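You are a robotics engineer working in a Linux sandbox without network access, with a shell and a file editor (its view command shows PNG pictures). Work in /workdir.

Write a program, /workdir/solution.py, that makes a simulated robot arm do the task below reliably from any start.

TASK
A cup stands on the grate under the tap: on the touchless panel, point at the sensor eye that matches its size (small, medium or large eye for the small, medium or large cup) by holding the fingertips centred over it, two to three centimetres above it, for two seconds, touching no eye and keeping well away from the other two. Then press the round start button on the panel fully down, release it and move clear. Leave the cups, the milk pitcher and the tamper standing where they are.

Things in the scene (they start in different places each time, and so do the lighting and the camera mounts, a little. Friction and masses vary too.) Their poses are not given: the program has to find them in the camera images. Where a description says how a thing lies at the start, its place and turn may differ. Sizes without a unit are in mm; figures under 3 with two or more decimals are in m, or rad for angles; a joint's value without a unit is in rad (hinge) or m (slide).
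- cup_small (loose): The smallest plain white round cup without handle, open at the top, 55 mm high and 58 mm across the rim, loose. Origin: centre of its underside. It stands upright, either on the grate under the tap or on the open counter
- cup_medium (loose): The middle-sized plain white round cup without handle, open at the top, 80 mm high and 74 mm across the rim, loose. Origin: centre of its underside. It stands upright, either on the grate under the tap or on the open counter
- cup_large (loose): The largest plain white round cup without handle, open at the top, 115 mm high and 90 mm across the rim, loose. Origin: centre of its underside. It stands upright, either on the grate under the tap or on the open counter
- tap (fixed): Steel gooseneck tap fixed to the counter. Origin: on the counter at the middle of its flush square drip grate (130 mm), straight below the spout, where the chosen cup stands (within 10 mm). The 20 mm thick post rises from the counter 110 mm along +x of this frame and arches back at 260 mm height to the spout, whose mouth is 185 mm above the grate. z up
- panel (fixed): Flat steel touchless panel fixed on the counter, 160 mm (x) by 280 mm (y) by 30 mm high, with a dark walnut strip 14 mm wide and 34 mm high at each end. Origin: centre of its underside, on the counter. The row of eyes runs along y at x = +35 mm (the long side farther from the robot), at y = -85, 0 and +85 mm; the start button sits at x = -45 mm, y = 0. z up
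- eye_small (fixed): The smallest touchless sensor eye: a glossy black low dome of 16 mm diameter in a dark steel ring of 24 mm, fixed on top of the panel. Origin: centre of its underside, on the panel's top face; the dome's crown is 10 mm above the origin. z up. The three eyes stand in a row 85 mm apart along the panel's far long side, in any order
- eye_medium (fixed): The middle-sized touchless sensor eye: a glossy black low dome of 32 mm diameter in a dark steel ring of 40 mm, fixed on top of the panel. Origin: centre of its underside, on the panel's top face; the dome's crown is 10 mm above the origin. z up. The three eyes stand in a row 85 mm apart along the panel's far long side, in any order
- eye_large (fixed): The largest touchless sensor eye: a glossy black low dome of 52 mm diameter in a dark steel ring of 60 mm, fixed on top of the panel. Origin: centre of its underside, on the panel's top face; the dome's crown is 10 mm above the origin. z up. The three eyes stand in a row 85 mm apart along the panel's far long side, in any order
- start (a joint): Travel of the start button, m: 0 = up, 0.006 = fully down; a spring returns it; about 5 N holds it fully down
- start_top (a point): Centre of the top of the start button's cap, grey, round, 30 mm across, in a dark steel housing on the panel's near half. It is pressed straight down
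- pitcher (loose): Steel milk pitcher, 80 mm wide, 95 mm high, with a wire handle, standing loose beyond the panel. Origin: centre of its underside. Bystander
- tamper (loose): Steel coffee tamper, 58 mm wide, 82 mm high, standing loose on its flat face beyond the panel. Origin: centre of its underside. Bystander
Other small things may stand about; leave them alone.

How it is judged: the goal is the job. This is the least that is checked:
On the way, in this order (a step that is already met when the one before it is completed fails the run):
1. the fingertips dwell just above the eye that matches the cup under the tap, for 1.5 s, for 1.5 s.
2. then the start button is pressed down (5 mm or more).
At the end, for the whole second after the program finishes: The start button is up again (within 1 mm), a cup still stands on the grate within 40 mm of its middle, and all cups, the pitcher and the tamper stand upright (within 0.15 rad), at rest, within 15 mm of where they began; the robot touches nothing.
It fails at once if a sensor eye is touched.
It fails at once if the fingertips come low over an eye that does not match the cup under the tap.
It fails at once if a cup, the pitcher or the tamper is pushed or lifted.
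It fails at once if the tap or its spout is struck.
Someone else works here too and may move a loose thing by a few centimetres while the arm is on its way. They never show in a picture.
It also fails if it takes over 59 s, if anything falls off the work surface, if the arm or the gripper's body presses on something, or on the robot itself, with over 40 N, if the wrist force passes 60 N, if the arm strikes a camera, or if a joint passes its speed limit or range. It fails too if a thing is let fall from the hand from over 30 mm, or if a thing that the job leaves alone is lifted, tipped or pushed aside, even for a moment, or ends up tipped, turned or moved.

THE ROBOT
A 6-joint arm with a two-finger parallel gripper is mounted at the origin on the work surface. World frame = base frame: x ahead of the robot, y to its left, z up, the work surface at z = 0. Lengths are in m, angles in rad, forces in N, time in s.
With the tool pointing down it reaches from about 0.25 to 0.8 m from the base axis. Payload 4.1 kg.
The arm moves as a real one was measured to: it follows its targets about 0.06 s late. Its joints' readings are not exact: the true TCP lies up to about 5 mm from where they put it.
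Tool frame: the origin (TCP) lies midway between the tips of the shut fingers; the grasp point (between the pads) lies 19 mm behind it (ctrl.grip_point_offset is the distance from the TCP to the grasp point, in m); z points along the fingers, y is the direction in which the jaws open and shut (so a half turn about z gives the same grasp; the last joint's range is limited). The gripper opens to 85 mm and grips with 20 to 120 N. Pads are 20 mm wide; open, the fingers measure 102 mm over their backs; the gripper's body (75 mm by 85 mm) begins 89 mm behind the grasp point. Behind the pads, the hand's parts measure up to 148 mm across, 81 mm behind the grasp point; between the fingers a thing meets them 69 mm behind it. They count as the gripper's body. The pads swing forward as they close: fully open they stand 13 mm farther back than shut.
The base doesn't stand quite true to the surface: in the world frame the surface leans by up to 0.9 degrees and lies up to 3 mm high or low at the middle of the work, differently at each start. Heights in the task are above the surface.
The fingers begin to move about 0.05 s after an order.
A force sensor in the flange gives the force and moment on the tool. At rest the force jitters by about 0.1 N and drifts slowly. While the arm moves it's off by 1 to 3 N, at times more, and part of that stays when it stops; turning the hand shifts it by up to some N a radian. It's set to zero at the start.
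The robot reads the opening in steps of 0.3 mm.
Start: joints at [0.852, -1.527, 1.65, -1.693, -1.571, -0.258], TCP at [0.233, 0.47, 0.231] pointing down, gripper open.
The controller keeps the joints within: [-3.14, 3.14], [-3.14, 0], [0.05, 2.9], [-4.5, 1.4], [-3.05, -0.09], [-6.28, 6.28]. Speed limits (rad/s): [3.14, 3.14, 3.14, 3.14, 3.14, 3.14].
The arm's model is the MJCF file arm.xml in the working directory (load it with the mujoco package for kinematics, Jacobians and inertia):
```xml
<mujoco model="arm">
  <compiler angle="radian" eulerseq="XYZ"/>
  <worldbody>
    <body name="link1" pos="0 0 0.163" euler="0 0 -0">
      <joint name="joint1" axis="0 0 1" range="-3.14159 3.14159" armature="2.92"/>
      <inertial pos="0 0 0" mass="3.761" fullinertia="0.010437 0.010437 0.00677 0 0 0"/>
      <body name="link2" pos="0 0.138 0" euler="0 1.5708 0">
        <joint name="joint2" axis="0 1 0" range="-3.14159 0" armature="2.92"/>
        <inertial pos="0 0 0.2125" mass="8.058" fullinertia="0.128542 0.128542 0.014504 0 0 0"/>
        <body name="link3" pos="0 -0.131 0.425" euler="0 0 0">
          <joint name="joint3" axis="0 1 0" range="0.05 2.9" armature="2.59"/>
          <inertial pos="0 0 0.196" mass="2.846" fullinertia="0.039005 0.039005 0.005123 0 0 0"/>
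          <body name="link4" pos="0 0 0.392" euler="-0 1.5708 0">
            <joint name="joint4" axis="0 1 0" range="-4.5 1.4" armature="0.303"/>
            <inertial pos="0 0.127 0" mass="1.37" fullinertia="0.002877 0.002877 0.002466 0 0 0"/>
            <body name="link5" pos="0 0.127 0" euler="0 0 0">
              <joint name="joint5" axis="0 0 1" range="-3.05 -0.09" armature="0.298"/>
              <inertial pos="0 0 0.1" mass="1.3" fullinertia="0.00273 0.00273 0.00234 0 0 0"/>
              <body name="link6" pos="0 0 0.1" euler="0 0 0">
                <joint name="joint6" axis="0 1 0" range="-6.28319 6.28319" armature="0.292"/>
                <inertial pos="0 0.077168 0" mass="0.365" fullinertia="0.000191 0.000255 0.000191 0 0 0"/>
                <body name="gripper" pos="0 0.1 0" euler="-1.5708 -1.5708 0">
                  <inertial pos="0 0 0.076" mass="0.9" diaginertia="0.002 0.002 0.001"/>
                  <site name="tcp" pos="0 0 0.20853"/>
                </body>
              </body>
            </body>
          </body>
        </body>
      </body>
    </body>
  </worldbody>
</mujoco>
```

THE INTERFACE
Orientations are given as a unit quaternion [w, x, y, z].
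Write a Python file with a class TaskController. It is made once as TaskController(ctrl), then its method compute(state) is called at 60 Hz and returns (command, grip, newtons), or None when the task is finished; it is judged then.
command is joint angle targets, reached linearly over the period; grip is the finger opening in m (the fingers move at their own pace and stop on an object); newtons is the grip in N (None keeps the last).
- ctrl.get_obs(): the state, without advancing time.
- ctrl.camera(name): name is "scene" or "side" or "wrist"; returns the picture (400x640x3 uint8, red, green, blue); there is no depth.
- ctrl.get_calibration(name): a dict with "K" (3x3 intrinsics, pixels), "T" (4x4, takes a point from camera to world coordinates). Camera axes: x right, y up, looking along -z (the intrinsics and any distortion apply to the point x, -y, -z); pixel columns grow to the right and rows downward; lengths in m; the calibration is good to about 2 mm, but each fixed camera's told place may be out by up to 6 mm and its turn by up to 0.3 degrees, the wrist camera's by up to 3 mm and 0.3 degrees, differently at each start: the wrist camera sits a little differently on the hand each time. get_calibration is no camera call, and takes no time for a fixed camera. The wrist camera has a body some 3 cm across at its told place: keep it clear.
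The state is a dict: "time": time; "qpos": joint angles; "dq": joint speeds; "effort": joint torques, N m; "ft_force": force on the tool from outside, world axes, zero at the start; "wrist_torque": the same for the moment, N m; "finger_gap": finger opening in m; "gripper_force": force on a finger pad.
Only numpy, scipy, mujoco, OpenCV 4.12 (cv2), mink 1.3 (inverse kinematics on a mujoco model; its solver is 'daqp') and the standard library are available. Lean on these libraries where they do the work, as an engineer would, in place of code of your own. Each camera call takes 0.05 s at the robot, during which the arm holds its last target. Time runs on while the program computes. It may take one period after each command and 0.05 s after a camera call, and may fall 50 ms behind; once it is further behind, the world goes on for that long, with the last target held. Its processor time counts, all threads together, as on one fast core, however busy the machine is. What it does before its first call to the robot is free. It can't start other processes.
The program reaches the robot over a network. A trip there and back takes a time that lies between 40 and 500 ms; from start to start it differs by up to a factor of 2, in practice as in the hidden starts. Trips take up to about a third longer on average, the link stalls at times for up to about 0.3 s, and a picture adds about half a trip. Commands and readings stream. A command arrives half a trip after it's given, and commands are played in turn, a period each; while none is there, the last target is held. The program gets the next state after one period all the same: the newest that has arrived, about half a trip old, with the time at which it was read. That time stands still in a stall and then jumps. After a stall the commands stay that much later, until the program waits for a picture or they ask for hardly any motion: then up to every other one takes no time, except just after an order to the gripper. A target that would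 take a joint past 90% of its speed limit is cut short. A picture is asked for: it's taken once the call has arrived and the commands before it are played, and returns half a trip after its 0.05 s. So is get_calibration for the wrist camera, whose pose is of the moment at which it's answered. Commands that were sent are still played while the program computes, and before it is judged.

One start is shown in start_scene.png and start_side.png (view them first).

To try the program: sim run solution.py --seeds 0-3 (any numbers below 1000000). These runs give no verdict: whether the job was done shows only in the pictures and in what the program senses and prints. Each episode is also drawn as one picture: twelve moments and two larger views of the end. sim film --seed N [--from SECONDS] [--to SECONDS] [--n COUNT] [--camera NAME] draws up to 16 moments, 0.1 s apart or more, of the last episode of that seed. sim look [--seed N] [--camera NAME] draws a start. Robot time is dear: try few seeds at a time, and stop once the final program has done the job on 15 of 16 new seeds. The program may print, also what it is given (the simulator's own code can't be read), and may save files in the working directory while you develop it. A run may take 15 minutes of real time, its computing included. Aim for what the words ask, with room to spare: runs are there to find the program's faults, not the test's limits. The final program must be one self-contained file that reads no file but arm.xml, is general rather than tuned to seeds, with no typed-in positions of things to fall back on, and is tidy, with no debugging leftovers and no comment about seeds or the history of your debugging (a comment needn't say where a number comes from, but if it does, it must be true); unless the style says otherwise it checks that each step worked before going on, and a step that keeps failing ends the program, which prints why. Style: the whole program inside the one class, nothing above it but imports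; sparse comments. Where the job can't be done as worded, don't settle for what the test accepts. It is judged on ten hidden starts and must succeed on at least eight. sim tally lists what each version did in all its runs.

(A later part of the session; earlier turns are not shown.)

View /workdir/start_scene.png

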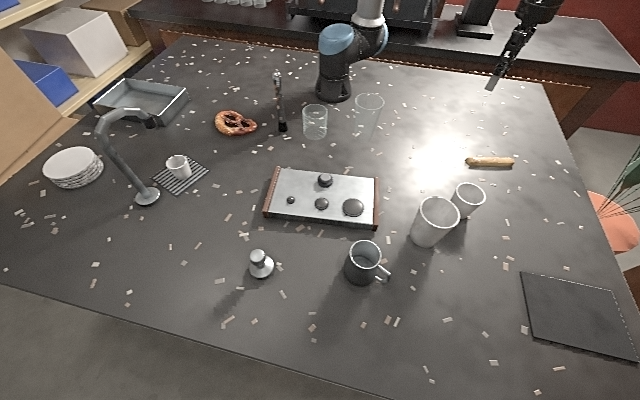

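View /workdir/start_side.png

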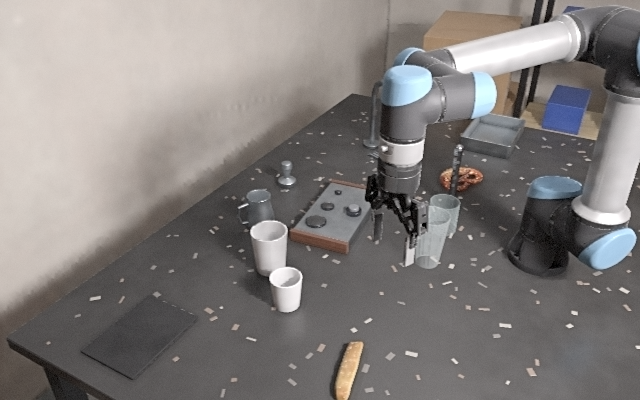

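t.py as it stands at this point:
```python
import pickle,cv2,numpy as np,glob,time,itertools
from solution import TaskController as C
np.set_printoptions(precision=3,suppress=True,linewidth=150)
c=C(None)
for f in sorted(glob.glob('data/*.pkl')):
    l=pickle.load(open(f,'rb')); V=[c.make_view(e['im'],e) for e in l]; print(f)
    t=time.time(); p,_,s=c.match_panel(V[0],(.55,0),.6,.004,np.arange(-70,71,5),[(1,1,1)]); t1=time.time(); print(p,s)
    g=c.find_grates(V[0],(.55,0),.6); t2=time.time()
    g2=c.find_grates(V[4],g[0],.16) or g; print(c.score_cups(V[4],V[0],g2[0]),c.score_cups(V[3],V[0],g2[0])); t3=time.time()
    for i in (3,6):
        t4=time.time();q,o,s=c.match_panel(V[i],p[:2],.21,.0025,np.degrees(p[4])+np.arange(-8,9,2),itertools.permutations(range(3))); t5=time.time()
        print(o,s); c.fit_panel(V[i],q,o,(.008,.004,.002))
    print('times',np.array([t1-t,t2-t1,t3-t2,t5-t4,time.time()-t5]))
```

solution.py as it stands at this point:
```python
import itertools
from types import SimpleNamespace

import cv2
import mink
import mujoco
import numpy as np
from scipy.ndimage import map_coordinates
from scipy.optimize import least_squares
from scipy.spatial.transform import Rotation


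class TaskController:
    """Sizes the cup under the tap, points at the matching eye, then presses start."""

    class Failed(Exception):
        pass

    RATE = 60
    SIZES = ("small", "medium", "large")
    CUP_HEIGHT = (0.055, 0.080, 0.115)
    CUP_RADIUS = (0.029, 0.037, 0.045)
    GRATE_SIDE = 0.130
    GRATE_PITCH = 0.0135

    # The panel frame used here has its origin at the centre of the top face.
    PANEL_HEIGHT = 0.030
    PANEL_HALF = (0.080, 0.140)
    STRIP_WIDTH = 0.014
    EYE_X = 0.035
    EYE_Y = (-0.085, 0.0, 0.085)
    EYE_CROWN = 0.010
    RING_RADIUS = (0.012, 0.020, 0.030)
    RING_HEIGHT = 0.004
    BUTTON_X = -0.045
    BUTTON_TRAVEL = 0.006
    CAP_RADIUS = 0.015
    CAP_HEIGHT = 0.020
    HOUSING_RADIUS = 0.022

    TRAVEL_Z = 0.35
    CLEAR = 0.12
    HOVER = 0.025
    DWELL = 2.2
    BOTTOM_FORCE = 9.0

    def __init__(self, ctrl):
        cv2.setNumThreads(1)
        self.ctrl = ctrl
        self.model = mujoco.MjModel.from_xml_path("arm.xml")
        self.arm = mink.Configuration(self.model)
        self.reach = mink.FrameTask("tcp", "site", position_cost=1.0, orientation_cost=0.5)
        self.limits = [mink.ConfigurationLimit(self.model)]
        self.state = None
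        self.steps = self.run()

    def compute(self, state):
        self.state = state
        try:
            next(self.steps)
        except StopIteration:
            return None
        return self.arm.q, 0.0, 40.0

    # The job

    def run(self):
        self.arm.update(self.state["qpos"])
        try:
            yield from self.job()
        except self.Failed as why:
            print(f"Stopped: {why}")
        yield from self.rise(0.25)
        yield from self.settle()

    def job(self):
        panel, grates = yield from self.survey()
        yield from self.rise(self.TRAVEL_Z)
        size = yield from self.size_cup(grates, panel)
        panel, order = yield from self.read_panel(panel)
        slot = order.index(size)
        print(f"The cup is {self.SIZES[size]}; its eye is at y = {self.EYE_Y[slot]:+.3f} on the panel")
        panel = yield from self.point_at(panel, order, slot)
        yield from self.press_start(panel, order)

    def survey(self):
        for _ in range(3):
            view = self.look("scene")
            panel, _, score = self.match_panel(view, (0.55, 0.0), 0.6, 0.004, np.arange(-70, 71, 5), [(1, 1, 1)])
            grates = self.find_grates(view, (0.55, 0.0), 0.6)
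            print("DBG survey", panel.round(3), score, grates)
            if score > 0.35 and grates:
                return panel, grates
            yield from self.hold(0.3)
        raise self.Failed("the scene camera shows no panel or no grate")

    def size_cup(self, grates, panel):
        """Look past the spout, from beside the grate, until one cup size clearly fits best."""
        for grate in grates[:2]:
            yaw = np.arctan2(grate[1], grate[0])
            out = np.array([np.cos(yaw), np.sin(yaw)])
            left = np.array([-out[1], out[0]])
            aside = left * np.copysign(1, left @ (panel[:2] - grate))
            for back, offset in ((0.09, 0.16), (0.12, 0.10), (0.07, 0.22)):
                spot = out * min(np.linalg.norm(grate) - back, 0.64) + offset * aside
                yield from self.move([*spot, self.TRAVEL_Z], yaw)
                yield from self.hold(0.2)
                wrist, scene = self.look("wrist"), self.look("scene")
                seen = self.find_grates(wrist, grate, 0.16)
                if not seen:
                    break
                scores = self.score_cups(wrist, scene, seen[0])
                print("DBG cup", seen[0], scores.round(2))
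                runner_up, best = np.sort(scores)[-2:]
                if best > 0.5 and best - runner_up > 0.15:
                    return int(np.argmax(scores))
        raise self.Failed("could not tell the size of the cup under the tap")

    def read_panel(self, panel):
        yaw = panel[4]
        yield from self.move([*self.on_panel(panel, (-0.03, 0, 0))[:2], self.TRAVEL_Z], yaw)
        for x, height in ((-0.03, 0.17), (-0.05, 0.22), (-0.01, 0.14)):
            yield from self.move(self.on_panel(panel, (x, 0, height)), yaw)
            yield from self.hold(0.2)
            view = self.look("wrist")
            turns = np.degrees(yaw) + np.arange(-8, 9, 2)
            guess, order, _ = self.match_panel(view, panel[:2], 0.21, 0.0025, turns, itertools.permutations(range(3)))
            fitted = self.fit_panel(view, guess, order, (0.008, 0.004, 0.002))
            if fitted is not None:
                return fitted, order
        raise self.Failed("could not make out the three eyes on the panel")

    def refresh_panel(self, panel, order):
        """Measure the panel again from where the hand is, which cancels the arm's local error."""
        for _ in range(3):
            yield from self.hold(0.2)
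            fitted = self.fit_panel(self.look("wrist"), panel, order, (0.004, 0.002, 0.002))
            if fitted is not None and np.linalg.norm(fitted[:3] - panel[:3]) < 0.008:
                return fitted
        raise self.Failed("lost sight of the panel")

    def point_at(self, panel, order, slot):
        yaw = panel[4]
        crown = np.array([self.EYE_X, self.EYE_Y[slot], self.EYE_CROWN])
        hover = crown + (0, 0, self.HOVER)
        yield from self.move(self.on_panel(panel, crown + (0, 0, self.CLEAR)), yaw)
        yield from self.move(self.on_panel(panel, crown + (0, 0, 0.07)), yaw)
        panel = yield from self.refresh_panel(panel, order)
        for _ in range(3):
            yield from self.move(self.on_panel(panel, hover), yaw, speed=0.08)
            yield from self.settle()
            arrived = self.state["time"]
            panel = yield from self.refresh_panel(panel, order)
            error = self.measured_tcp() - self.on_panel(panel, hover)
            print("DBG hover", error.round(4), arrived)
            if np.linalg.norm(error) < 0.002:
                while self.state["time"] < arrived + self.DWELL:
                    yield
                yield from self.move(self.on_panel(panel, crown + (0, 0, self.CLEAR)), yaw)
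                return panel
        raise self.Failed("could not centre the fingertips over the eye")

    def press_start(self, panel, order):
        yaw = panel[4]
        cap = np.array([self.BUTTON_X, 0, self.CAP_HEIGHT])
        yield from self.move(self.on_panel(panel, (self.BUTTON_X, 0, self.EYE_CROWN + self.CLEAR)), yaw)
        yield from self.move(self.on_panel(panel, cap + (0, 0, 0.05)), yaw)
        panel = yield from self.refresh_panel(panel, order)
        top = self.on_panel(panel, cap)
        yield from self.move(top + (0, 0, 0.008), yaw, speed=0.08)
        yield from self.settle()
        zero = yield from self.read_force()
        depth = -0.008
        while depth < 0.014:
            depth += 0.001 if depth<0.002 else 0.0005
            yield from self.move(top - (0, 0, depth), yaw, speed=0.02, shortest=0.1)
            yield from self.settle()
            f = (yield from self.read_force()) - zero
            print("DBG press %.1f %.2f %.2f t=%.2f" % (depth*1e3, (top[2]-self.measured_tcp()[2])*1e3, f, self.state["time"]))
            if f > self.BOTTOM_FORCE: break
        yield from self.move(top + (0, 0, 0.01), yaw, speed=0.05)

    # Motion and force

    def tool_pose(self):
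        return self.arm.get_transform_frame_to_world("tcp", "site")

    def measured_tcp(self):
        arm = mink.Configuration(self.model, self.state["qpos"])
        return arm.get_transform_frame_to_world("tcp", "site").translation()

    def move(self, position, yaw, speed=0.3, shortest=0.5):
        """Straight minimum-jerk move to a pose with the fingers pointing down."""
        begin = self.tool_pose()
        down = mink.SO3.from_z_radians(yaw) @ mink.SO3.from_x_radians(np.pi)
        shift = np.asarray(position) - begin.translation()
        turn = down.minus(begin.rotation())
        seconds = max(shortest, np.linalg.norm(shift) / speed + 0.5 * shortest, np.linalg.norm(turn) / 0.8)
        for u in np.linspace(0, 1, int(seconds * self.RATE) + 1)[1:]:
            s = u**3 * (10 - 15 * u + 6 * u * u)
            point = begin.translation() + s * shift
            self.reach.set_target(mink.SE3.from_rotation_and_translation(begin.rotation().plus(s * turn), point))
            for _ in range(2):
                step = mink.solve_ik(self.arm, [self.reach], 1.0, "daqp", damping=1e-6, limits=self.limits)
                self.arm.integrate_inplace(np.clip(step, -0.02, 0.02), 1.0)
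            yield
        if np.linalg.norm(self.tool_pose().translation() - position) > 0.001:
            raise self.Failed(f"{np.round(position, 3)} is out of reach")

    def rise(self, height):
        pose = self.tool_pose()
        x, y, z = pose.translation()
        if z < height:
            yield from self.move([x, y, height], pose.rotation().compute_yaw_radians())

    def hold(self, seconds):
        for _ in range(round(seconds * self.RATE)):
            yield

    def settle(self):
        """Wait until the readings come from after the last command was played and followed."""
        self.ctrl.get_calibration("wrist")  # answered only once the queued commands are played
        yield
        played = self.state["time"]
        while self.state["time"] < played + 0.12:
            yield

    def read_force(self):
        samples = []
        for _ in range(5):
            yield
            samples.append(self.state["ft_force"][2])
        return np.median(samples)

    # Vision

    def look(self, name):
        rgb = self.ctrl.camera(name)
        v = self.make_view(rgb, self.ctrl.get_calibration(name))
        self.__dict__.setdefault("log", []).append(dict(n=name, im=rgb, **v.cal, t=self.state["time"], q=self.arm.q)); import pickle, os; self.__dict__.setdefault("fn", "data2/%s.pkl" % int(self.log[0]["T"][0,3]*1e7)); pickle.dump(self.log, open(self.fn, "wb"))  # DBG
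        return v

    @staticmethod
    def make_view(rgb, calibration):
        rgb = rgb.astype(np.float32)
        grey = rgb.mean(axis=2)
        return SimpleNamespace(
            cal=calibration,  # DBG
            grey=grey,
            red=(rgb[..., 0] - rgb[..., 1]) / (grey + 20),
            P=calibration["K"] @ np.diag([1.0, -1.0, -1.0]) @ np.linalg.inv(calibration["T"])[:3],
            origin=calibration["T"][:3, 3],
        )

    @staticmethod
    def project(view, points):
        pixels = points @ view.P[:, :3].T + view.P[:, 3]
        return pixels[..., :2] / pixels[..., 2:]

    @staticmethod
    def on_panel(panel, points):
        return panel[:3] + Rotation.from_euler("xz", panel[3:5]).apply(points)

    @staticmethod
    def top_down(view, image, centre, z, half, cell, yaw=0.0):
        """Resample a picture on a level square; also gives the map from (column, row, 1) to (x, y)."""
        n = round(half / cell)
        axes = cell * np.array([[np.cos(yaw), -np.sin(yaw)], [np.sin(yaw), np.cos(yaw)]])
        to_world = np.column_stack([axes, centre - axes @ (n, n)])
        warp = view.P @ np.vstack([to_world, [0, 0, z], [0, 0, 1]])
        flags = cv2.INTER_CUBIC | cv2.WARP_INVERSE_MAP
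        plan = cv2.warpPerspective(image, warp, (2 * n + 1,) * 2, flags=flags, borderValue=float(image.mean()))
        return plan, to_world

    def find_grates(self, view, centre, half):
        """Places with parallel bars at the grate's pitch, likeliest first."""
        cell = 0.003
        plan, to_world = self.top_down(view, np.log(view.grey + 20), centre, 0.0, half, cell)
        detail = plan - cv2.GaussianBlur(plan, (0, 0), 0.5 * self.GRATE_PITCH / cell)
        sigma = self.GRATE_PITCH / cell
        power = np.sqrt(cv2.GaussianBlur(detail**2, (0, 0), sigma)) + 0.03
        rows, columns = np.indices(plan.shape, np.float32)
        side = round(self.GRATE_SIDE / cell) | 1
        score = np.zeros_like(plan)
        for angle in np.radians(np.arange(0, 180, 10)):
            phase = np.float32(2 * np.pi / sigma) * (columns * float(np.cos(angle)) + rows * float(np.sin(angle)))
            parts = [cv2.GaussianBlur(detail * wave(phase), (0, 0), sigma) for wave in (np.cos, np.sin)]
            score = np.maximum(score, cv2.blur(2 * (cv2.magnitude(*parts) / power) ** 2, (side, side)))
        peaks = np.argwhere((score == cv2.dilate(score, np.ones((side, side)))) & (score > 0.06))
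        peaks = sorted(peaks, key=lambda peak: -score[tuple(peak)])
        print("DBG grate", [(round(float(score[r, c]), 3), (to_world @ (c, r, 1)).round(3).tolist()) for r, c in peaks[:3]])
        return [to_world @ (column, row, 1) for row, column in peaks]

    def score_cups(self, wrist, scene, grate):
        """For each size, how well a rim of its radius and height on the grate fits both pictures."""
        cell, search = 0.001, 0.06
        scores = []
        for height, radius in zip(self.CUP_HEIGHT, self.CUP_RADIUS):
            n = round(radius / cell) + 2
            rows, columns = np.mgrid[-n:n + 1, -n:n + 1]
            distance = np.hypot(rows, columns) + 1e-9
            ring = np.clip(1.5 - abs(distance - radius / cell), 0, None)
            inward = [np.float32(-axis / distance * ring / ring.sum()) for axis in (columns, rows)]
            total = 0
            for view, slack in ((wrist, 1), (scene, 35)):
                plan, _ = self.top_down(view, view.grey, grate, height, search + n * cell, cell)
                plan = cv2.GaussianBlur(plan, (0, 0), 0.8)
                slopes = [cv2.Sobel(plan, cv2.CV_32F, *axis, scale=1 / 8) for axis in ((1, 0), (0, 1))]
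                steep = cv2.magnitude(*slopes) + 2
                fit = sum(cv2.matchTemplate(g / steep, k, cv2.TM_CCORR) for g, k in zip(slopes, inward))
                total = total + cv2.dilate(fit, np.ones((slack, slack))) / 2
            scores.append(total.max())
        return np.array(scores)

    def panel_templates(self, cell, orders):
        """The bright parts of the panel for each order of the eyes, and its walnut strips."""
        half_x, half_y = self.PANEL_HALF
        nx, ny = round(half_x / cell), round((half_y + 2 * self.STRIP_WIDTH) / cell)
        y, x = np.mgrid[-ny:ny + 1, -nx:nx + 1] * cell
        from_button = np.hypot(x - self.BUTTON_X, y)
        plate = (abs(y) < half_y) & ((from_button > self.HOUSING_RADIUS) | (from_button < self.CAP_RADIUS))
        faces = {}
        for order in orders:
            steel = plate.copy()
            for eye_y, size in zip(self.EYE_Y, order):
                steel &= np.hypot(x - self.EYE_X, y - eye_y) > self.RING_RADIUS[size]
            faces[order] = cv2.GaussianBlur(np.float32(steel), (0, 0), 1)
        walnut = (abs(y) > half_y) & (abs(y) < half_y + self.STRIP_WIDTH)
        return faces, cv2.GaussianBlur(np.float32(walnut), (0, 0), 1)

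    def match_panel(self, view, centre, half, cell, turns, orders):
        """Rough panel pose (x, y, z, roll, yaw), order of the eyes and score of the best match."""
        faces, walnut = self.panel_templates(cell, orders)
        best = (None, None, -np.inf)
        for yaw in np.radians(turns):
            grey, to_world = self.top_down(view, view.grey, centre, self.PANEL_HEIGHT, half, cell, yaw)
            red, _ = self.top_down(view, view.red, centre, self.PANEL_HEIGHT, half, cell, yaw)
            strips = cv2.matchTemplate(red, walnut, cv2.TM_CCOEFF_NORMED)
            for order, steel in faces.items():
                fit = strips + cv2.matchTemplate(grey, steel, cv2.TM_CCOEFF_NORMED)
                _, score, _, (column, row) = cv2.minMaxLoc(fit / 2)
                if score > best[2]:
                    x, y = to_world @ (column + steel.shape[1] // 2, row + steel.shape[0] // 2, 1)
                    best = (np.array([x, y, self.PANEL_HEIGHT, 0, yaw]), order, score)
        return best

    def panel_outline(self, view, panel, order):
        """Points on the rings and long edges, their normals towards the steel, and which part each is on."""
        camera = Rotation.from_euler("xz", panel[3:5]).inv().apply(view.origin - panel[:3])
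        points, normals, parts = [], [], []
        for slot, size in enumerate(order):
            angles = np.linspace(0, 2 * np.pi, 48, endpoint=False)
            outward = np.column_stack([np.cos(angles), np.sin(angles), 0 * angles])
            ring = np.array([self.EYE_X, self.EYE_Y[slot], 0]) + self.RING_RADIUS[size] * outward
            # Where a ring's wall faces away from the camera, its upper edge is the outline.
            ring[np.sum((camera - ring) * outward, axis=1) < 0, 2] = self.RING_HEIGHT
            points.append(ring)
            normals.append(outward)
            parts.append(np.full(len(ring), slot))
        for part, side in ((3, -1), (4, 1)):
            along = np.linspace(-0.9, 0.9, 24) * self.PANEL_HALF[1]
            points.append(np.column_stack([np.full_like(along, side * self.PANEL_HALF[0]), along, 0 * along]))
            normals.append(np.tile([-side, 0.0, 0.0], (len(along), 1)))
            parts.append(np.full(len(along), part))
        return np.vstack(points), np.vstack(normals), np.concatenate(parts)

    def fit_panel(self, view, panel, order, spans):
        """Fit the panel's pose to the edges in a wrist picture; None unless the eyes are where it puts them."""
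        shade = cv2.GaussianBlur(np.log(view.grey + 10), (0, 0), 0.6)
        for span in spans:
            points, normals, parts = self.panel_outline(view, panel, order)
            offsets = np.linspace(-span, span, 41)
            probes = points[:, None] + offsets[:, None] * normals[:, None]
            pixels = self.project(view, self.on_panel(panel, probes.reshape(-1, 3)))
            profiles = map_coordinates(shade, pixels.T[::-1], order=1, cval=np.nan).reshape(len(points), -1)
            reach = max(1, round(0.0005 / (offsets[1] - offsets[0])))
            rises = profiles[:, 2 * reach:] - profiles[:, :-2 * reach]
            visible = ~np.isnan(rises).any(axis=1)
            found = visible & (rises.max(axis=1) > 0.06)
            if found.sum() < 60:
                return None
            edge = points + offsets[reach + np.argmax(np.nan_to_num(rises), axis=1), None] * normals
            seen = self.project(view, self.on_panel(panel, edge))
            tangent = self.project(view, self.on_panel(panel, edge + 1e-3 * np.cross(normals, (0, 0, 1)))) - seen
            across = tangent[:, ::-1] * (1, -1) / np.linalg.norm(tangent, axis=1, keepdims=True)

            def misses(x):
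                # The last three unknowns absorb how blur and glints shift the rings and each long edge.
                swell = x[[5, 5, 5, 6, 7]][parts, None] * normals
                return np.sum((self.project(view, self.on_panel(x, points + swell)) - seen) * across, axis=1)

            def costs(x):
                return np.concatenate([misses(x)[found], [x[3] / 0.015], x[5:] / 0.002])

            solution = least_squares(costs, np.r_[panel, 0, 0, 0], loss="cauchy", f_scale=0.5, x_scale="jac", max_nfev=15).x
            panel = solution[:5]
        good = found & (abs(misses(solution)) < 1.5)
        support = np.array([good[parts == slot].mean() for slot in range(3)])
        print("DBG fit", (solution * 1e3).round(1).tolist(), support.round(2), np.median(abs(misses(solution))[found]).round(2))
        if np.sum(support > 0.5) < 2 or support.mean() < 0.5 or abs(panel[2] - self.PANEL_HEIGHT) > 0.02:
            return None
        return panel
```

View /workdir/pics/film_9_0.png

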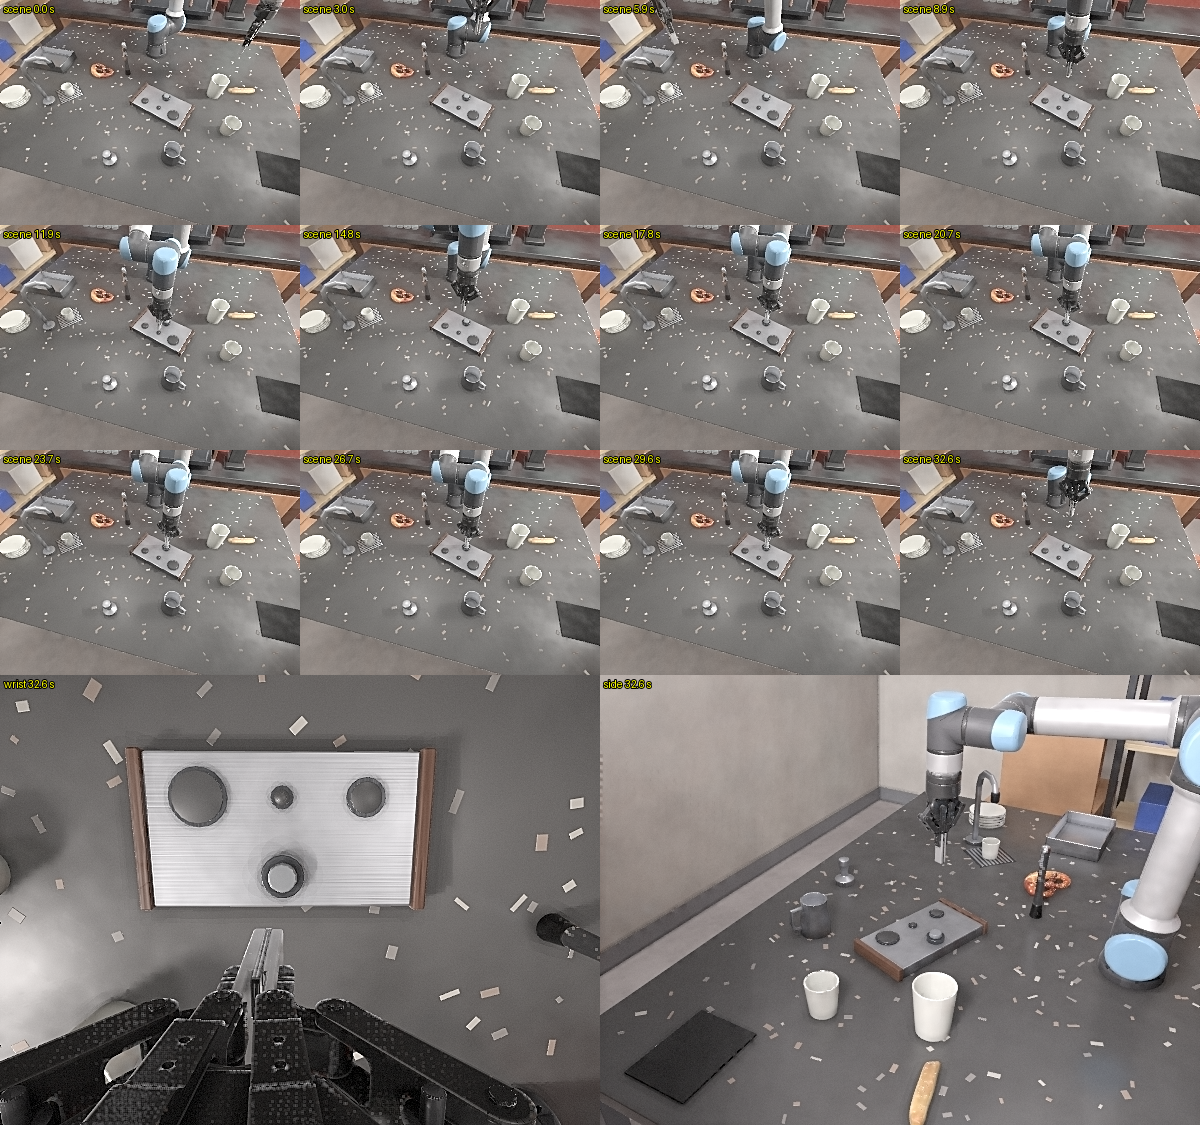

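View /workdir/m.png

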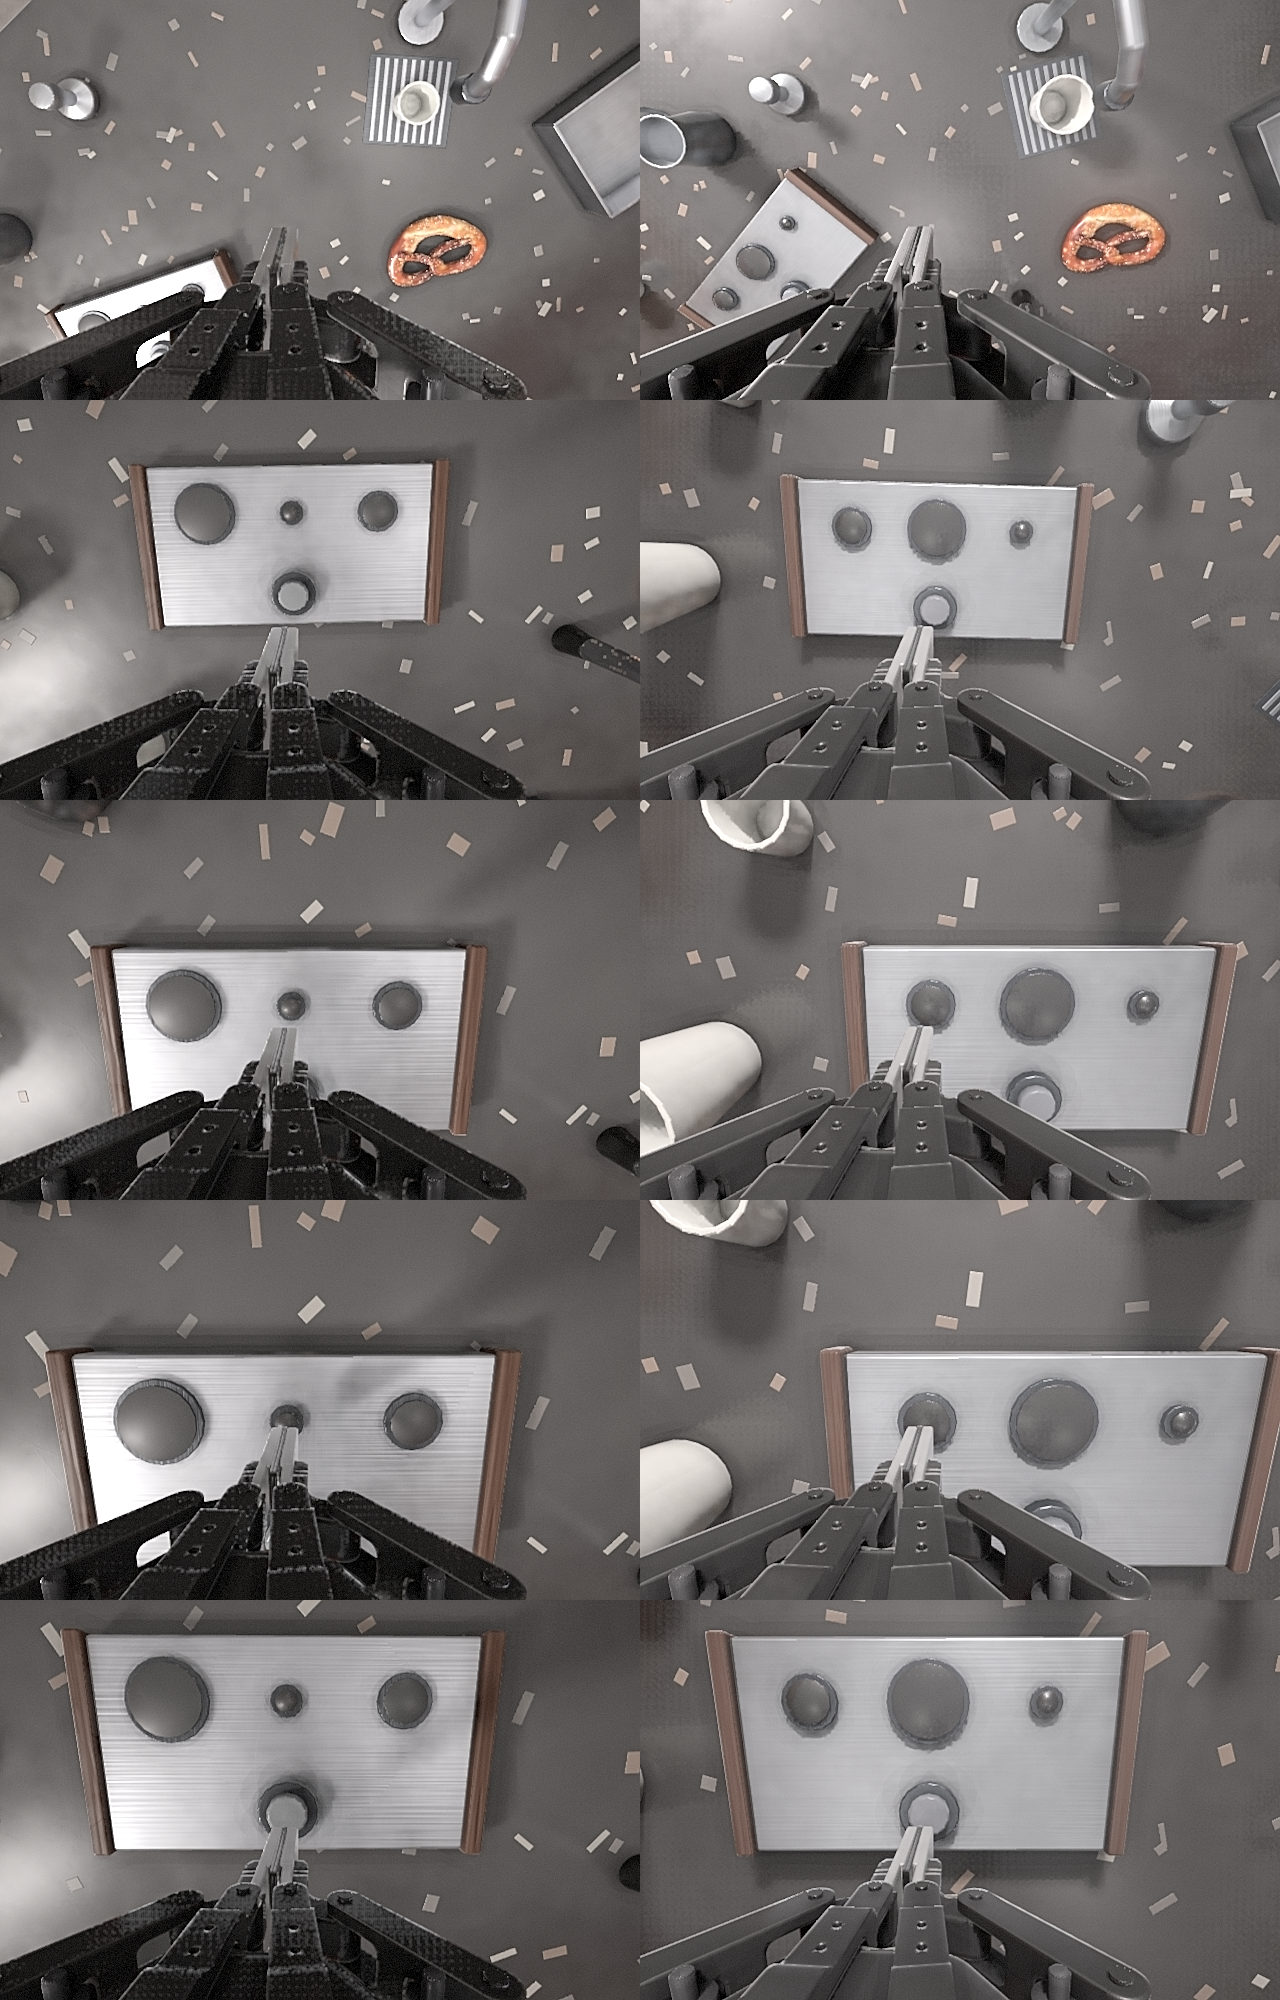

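```bash
cd /workdir; python - <<'E'
s=open('solution.py').read()
a=s.index("    def press_start"); b=s.index("    # Motion and force")
s=s[:a]+'''    def press_start(self, panel, order):
        yaw = panel[4]
        cap = np.array([self.BUTTON_X, 0, self.CAP_HEIGHT])
        yield from self.move(self.on_panel(panel, (self.BUTTON_X, 0, self.EYE_CROWN + self.CLEAR)), yaw)
        for _ in range(2):
            yield from self.move(self.on_panel(panel, cap + (0, 0, 0.05)), yaw)
            panel = yield from self.refresh_panel(panel, order)
            if (yield from self.push(self.on_panel(panel, cap), yaw)):
                return
        raise self.Failed("the start button did not go down to its stop and spring back")

    def push(self, top, yaw):
        """Step down until the stop is felt, then let go; True if it felt like the sprung button."""
        yield from self.move(top + (0, 0, 0.006), yaw, speed=0.08)
        zero = yield from self.read_force()
        forces = []
        for depth in np.arange(0.0025, self.BUTTON_TRAVEL + 0.006, 0.0007):
            yield from self.move(top - (0, 0, depth), yaw, speed=0.02, shortest=0.1)
            forces.append((yield from self.read_force()) - zero)
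            if forces[-1] > self.STOP_FORCE:
                break
        bottom = top[2] - self.measured_tcp()[2]
        yield from self.move(top - (0, 0, bottom - 0.002), yaw, speed=0.02, shortest=0.1)
        spring = (yield from self.read_force()) - zero
        yield from self.move(top + (0, 0, 0.006), yaw, speed=0.05, shortest=0.2)
        free = (yield from self.read_force()) - zero
        print(f"Pressed {bottom * 1e3:.1f} mm with {forces[-1]:.1f} N; "
              f"{spring:.1f} N on the way up, {free:.1f} N once clear")
        print("DBG", np.round(forces, 1))
        return forces[-1] > self.STOP_FORCE and len(forces) > 1 and spring - free > 1.0

'''+s[b:]
s=s.replace("BOTTOM_FORCE = 9.0","STOP_FORCE = 9.0").replace("DWELL = 2.2","DWELL = 2.0")
s=s.replace("""    def read_force(self):
        samples""","""    def read_force(self):
        yield from self.settle()
        samples""")
s=s.replace("""                if not seen:
                    break""","""                if not seen:
                    continue""")
s=s.replace("cell, search = 0.001, 0.06","cell, search = 0.001, 0.075")
s=s.replace("""        slot = order.index(size)
""","""        if self.state["finger_gap"] > 0.003:
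            raise self.Failed("the fingers did not shut")
        slot = order.index(size)
""")
s=s.replace("""            if score > 0.35 and grates:""","""            grates = [grate for grate in grates if np.linalg.norm(grate - panel[:2]) > self.PANEL_HALF[1]]
            if score > 0.35 and grates:""")
open('solution.py','w').write(s)
E
sim run solution.py --seeds 2-7
```

```text
seed 2: ran (25.27 s, 0.85 s of it while the program computed)
  peaks (forces smoothed over 0.04 s; joint_speed as a share of its limit): {'wrist_N': 17.58, 'joint_speed': 0.36}
  printed:
    DBG grate [(0.22, [0.592, -0.279]), (0.061, [0.253, -0.6]), (0.06, [0.547, 0.048])]
    DBG survey [ 0.496  0.106  0.03   0.    -0.262] 0.780113697052002 [array([ 0.592, -0.279]), array([ 0.253, -0.6  ]), array([0.547, 0.048])]
    DBG grate [(0.209, [0.583, -0.288])]
    DBG cup [ 0.583 -0.288] [0.32 0.82 0.25]
    DBG fit [494.7, 99.7, 32.7, 11.7, -281.9, -0.7, 1.0, 0.3] [1. 1. 1.] 0.22
    The cup is medium; its eye is at y = +0.085 on the panel
    DBG fit [494.8, 100.1, 32.8, 9.1, -281.0, -0.7, 1.4, 0.0] [1.   1.   0.96] 0.14
    DBG fit [494.7, 100.2, 32.8, 9.8, -280.8, -0.6, 0.2, -0.1] [1.   1.   0.88] 0.23
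    DBG hover [ 0.0002 -0.0001 -0.0001] 11.05
    DBG fit [494.4, 100.3, 32.5, 9.7, -281.6, -0.5, 1.3, 0.6] [1. 1. 1.] 0.18
    Pressed 5.4 mm with 15.9 N; 3.3 N on the way up, -0.2 N once clear
    DBG [ 3.5  3.9  4.4  4.9  5.  15.9]
seed 3: ran (24.74 s, 0.85 s of it while the program computed)
  peaks (forces smoothed over 0.04 s; joint_speed as a share of its limit): {'wrist_N': 16.84, 'joint_speed': 0.36}
  printed:
    DBG grate [(0.275, [0.637, -0.288]), (0.064, [0.535, 0.039])]
    DBG survey [0.477 0.01  0.03  0.    0.087] 0.7521652579307556 [array([ 0.637, -0.288]), array([0.535, 0.039])]
    DBG grate [(0.212, [0.637, -0.297])]
    DBG cup [ 0.637 -0.297] [0.54 0.29 0.83]
    DBG fit [474.5, 6.0, 31.0, 1.1, 64.7, -0.6, 1.4, 0.1] [1. 1. 1.] 0.18
    The cup is large; its eye is at y = -0.085 on the panel
    DBG fit [473.6, 5.0, 31.2, 1.9, 64.0, -0.7, -1.1, -0.0] [0.88 1.   1.  ] 0.22
    DBG fit [473.5, 5.0, 31.1, 0.8, 64.8, -0.7, -1.2, -0.0] [0.83 1.   1.  ] 0.21
    DBG hover [ 0.     -0.0001  0.    ] 9.975
    DBG fit [474.3, 6.0, 31.2, 1.7, 65.4, -0.5, 1.5, 0.3] [1.   0.98 1.  ] 0.15
    Pressed 8.3 mm with 15.7 N; 4.2 N on the way up, -0.5 N once clear
    DBG [ 2.1  2.4  2.8  3.3  3.9  4.2  4.6  5.2  5.4 15.7]
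seed 4: ran (21.55 s, 0.89 s of it while the program computed)
  peaks (forces smoothed over 0.04 s; joint_speed as a share of its limit): {'wrist_N': 13.75, 'joint_speed': 0.35}
  printed:
    DBG grate [(0.24, [0.625, -0.345])]
    DBG survey [ 0.553  0.028  0.03   0.    -0.262] 0.7805630564689636 [array([ 0.625, -0.345])]
    DBG grate [(0.224, [0.64, -0.345])]
    DBG cup [ 0.64  -0.345] [0.36 0.86 0.25]
    DBG fit [563.6, 27.1, 34.2, -1.9, -284.2, -0.6, 0.6, 0.5] [1.   0.98 1.  ] 0.19
    The cup is medium; its eye is at y = +0.085 on the panel
    DBG fit [564.3, 26.6, 34.6, -2.6, -284.5, -0.6, 1.3, -0.0] [1.   1.   0.88] 0.16
    DBG fit [564.2, 26.6, 34.6, -1.3, -285.5, -0.6, 1.4, 0.1] [1.   1.   0.81] 0.2
    DBG hover [ 0.      0.0001 -0.0001] 10.6333
    DBG fit [563.5, 27.3, 34.2, -1.7, -284.0, -0.5, 0.9, 0.7] [1. 1. 1.] 0.15
    Pressed 2.7 mm with 12.6 N; 3.8 N on the way up, -0.2 N once clear
    DBG [ 5.  12.6]
seed 5: ran (23.38 s, 0.88 s of it while the program computed)
  peaks (forces smoothed over 0.04 s; joint_speed as a share of its limit): {'wrist_N': 14.81, 'joint_speed': 0.37}
  printed:
    DBG grate [(0.213, [0.562, -0.246]), (0.108, [0.253, -0.579]), (0.08, [0.505, 0.162])]
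    DBG survey [ 0.467  0.218  0.03   0.    -0.175] 0.8122476935386658 [array([ 0.562, -0.246]), array([ 0.253, -0.579]), array([0.505, 0.162])]
    DBG grate [(0.185, [0.559, -0.24])]
    DBG cup [ 0.559 -0.24 ] [0.47 0.36 0.77]
    DBG fit [470.0, 216.2, 33.4, 15.4, -144.2, -0.7, 1.5, 1.5] [0.96 0.96 1.  ] 0.22
    The cup is large; its eye is at y = +0.085 on the panel
    DBG fit [470.2, 216.2, 33.1, 12.7, -143.1, -0.6, 1.3, 1.4] [1.   0.98 0.79] 0.16
    DBG fit [469.9, 216.2, 32.9, 12.3, -144.1, -0.6, -0.4, 1.4] [0.98 1.   0.79] 0.21
    DBG hover [0.0002 0.0001 0.0002] 10.7333
    DBG fit [469.8, 216.4, 33.5, 13.6, -144.1, -0.6, 1.5, 1.4] [0.92 0.96 0.94] 0.19
    Pressed 4.7 mm with 14.1 N; 4.2 N on the way up, -0.3 N once clear
    DBG [ 4.   4.3  4.7  5.2 14.1]
seed 6: ran (24.23 s, 0.5 s of it while the program computed)
  peaks (forces smoothed over 0.04 s; joint_speed as a share of its limit): {'wrist_N': 20.27, 'joint_speed': 0.38}
  printed:
    DBG grate [(0.26, [0.532, -0.246]), (0.141, [0.232, -0.579])]
    DBG survey [ 0.529  0.034  0.03   0.    -0.087] 0.7710334062576294 [array([ 0.532, -0.246]), array([ 0.232, -0.579])]
    DBG grate [(0.182, [0.532, -0.246])]
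    DBG cup [ 0.532 -0.246] [0.4 0.3 0.8]
    DBG fit [529.2, 32.9, 38.3, 4.7, -80.2, -0.6, 1.3, 0.6] [1. 1. 1.] 0.19
    The cup is large; its eye is at y = -0.085 on the panel
    DBG fit [528.2, 31.9, 38.5, 0.6, -80.0, -0.6, 0.0, 0.6] [0.85 1.   1.  ] 0.19
    DBG fit [528.1, 31.9, 38.2, -0.0, -79.9, -0.6, -0.7, 0.2] [0.83 1.   0.88] 0.22
    DBG hover [ 0.0002 -0.0001  0.0002] 9.45
    DBG fit [529.3, 33.1, 38.5, 1.7, -80.7, -0.6, 1.4, 1.0] [1.   1.   0.98] 0.18
    Pressed 7.5 mm with 17.5 N; 3.0 N on the way up, -0.7 N once clear
    DBG [ 1.3  2.   2.5  2.7  2.9  3.3  4.3  5.7 17.5]
seed 7: ran (24.84 s, 0.54 s of it while the program computed)
  peaks (forces smoothed over 0.04 s; joint_speed as a share of its limit): {'wrist_N': 13.3, 'joint_speed': 0.35}
  printed:
    DBG grate [(0.248, [0.583, -0.219]), (0.067, [0.598, 0.114])]
    DBG survey [ 0.522  0.188  0.03   0.    -0.175] 0.8098899126052856 [array([ 0.583, -0.219]), array([0.598, 0.114])]
    DBG grate [(0.212, [0.583, -0.207])]
    DBG cup [ 0.583 -0.207] [0.47 0.29 0.82]
    DBG fit [530.9, 185.0, 37.1, 19.6, -181.7, -0.6, 1.5, 0.5] [1.   0.98 1.  ] 0.17
    The cup is large; its eye is at y = -0.085 on the panel
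    DBG fit [529.7, 184.0, 36.9, 15.0, -183.3, -0.7, 1.1, 0.4] [0.92 1.   1.  ] 0.19
    DBG fit [529.6, 184.1, 36.6, 14.7, -183.0, -0.6, -0.1, 0.2] [0.81 1.   1.  ] 0.23
    DBG hover [ 0.0001 -0.0002  0.0003] 10.3167
    DBG fit [530.8, 185.3, 36.9, 14.8, -182.6, -0.6, 1.5, 0.7] [1.   0.94 1.  ] 0.2
    Pressed 6.8 mm with 11.6 N; 3.6 N on the way up, -0.7 N once clear
    DBG [ 1.9  2.5  2.7  3.2  3.5  3.6  4.2 11.6]
seed 2 drawn, picture: /workdir/pics/film_15_2.png
seed 3 drawn, picture: /workdir/pics/film_15_3.png
seed 4 drawn, picture: /workdir/pics/film_15_4.png
seed 5 drawn, picture: /workdir/pics/film_15_5.png
seed 6 drawn, picture: /workdir/pics/film_15_6.png
seed 7 drawn, picture: /workdir/pics/film_15_7.png
6 run
```

```bash
cd /workdir; cat > t3.py <<'E'
import pickle,cv2,numpy as np,glob
from scipy.ndimage import map_coordinates
from solution import TaskController as C
np.set_printoptions(precision=2,suppress=True,linewidth=170)
import matplotlib
E
cat > t3.py <<'E'
import pickle,cv2,numpy as np,glob
from scipy.ndimage import map_coordinates
from solution import TaskController as C
np.set_printoptions(precision=2,suppress=True,linewidth=170)
rows=[]
for f,b in zip(sorted(glob.glob('data/*.pkl')),(8.3,2.7,5.4,5.3,4.7,7.5)):
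    e=pickle.load(open(f,'rb'))[2]; v=C.make_view(e['im'],dict(K=e['K'],T=np.linalg.inv(e['F'])@e['T']))
    out=[];ims=[]
    for s in (-1,1):
        ys=s*(e['gap']/2+np.arange(-.008,.008,.0001)); xs=np.arange(-.016,.016,.0001)
        X,Y=np.meshgrid(xs,ys,indexing='ij'); px=C.project(v,np.stack([X,Y,0*X-.013],-1))
        I=map_coordinates(v.grey,[px[...,1],px[...,0]],order=3); ims.append(I[::-1])
        p=I[abs(xs)<.006].mean(0); g=np.gradient(p); i=np.argmax(-g); out.append(ys[i]*1e3); out.append(g[i]*10)
    sep=out[2]-out[0]
    print(f,e['gap'],np.array(out),round(sep,2),'dz',round((1-e['gap']*1e3/sep)*186,2),'bottom-6',round(b-6,1))
    rows.append(np.hstack(ims))
cv2.imwrite('m.png',np.hstack(rows).clip(0,255))
E
python t3.py
python - <<'E'
s=open('/workdir/solution.py').read()
s=s.replace('''        yield from self.press_start(panel, order)
''','''        yield from self.press_start(panel, order)
        yaw = panel[4]
        yield from self.move(self.on_panel(panel, (-0.045, 0.05, 0.04)), yaw)
        for x, y in ((-0.045, 0.05),):
            panel = yield from self.refresh_panel(panel, order)
            top = self.on_panel(panel, (x, y, 0))
            yield from self.move(top + (0, 0, 0.007), yaw, speed=0.05)
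            zero = yield from self.read_force()
            for h in np.arange(0.006, -0.009, -0.0007):
                yield from self.move(top + (0, 0, h), yaw, speed=0.02, shortest=0.1)
                f = (yield from self.read_force()) - zero
                if f > 4: break
            print("PLATE depth", (top[2] - self.measured_tcp()[2]) * 1e3, f)
''')
open('/workdir/probe.py','w').write(s)
E
sim run probe.py --seeds 3-4 | grep -v DBG
```

View /workdir/m.png

```text
data/0.pkl 0.085273 [-43.24 -92.58  43.64 -92.27] 86.87 dz 3.43 bottom-6 2.3
data/1.pkl 0.085273 [ -42.04 -183.1    43.04 -100.22] 85.07 dz -0.44 bottom-6 -3.3
data/2.pkl 0.085273 [ -42.04 -126.07   43.94 -107.99] 85.97 dz 1.51 bottom-6 -0.6
data/3.pkl 0.085273 [ -45.44 -220.46   41.34 -100.23] 86.77 dz 3.22 bottom-6 -0.7
data/4.pkl 0.085273 [ -42.04 -125.7    43.94  -83.65] 85.97 dz 1.51 bottom-6 -1.3
data/5.pkl 0.085273 [ -42.64 -190.07   45.04  -63.35] 87.67 dz 5.09 bottom-6 1.5
seed 3: ran (34.82 s, 0.45 s of it while the program computed)
  peaks (forces smoothed over 0.04 s; joint_speed as a share of its limit): {'wrist_N': 22.51, 'joint_speed': 0.39}
  printed:
    The cup is large; its eye is at y = -0.085 on the panel
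    Pressed 8.3 mm with 15.8 N; 3.1 N on the way up, -0.3 N once clear
    PLATE depth 3.9754255175929973 19.731339739788204
seed 4: ran (28.57 s, 0.56 s of it while the program computed)
  peaks (forces smoothed over 0.04 s; joint_speed as a share of its limit): {'wrist_N': 18.81, 'joint_speed': 0.35}
  printed:
    The cup is medium; its eye is at y = +0.085 on the panel
    Pressed 2.6 mm with 11.7 N; 2.8 N on the way up, -1.1 N once clear
    PLATE depth -1.1108295288570005 16.031431434319796
seed 3 drawn, picture: /workdir/pics/film_17_3.png
seed 4 drawn, picture: /workdir/pics/film_17_4.png
2 run
[ WARN:0@0.581] global loadsave.cpp:1063 imwrite_ Unsupported depth image for selected encoder is fallbacked to CV_8U.
```

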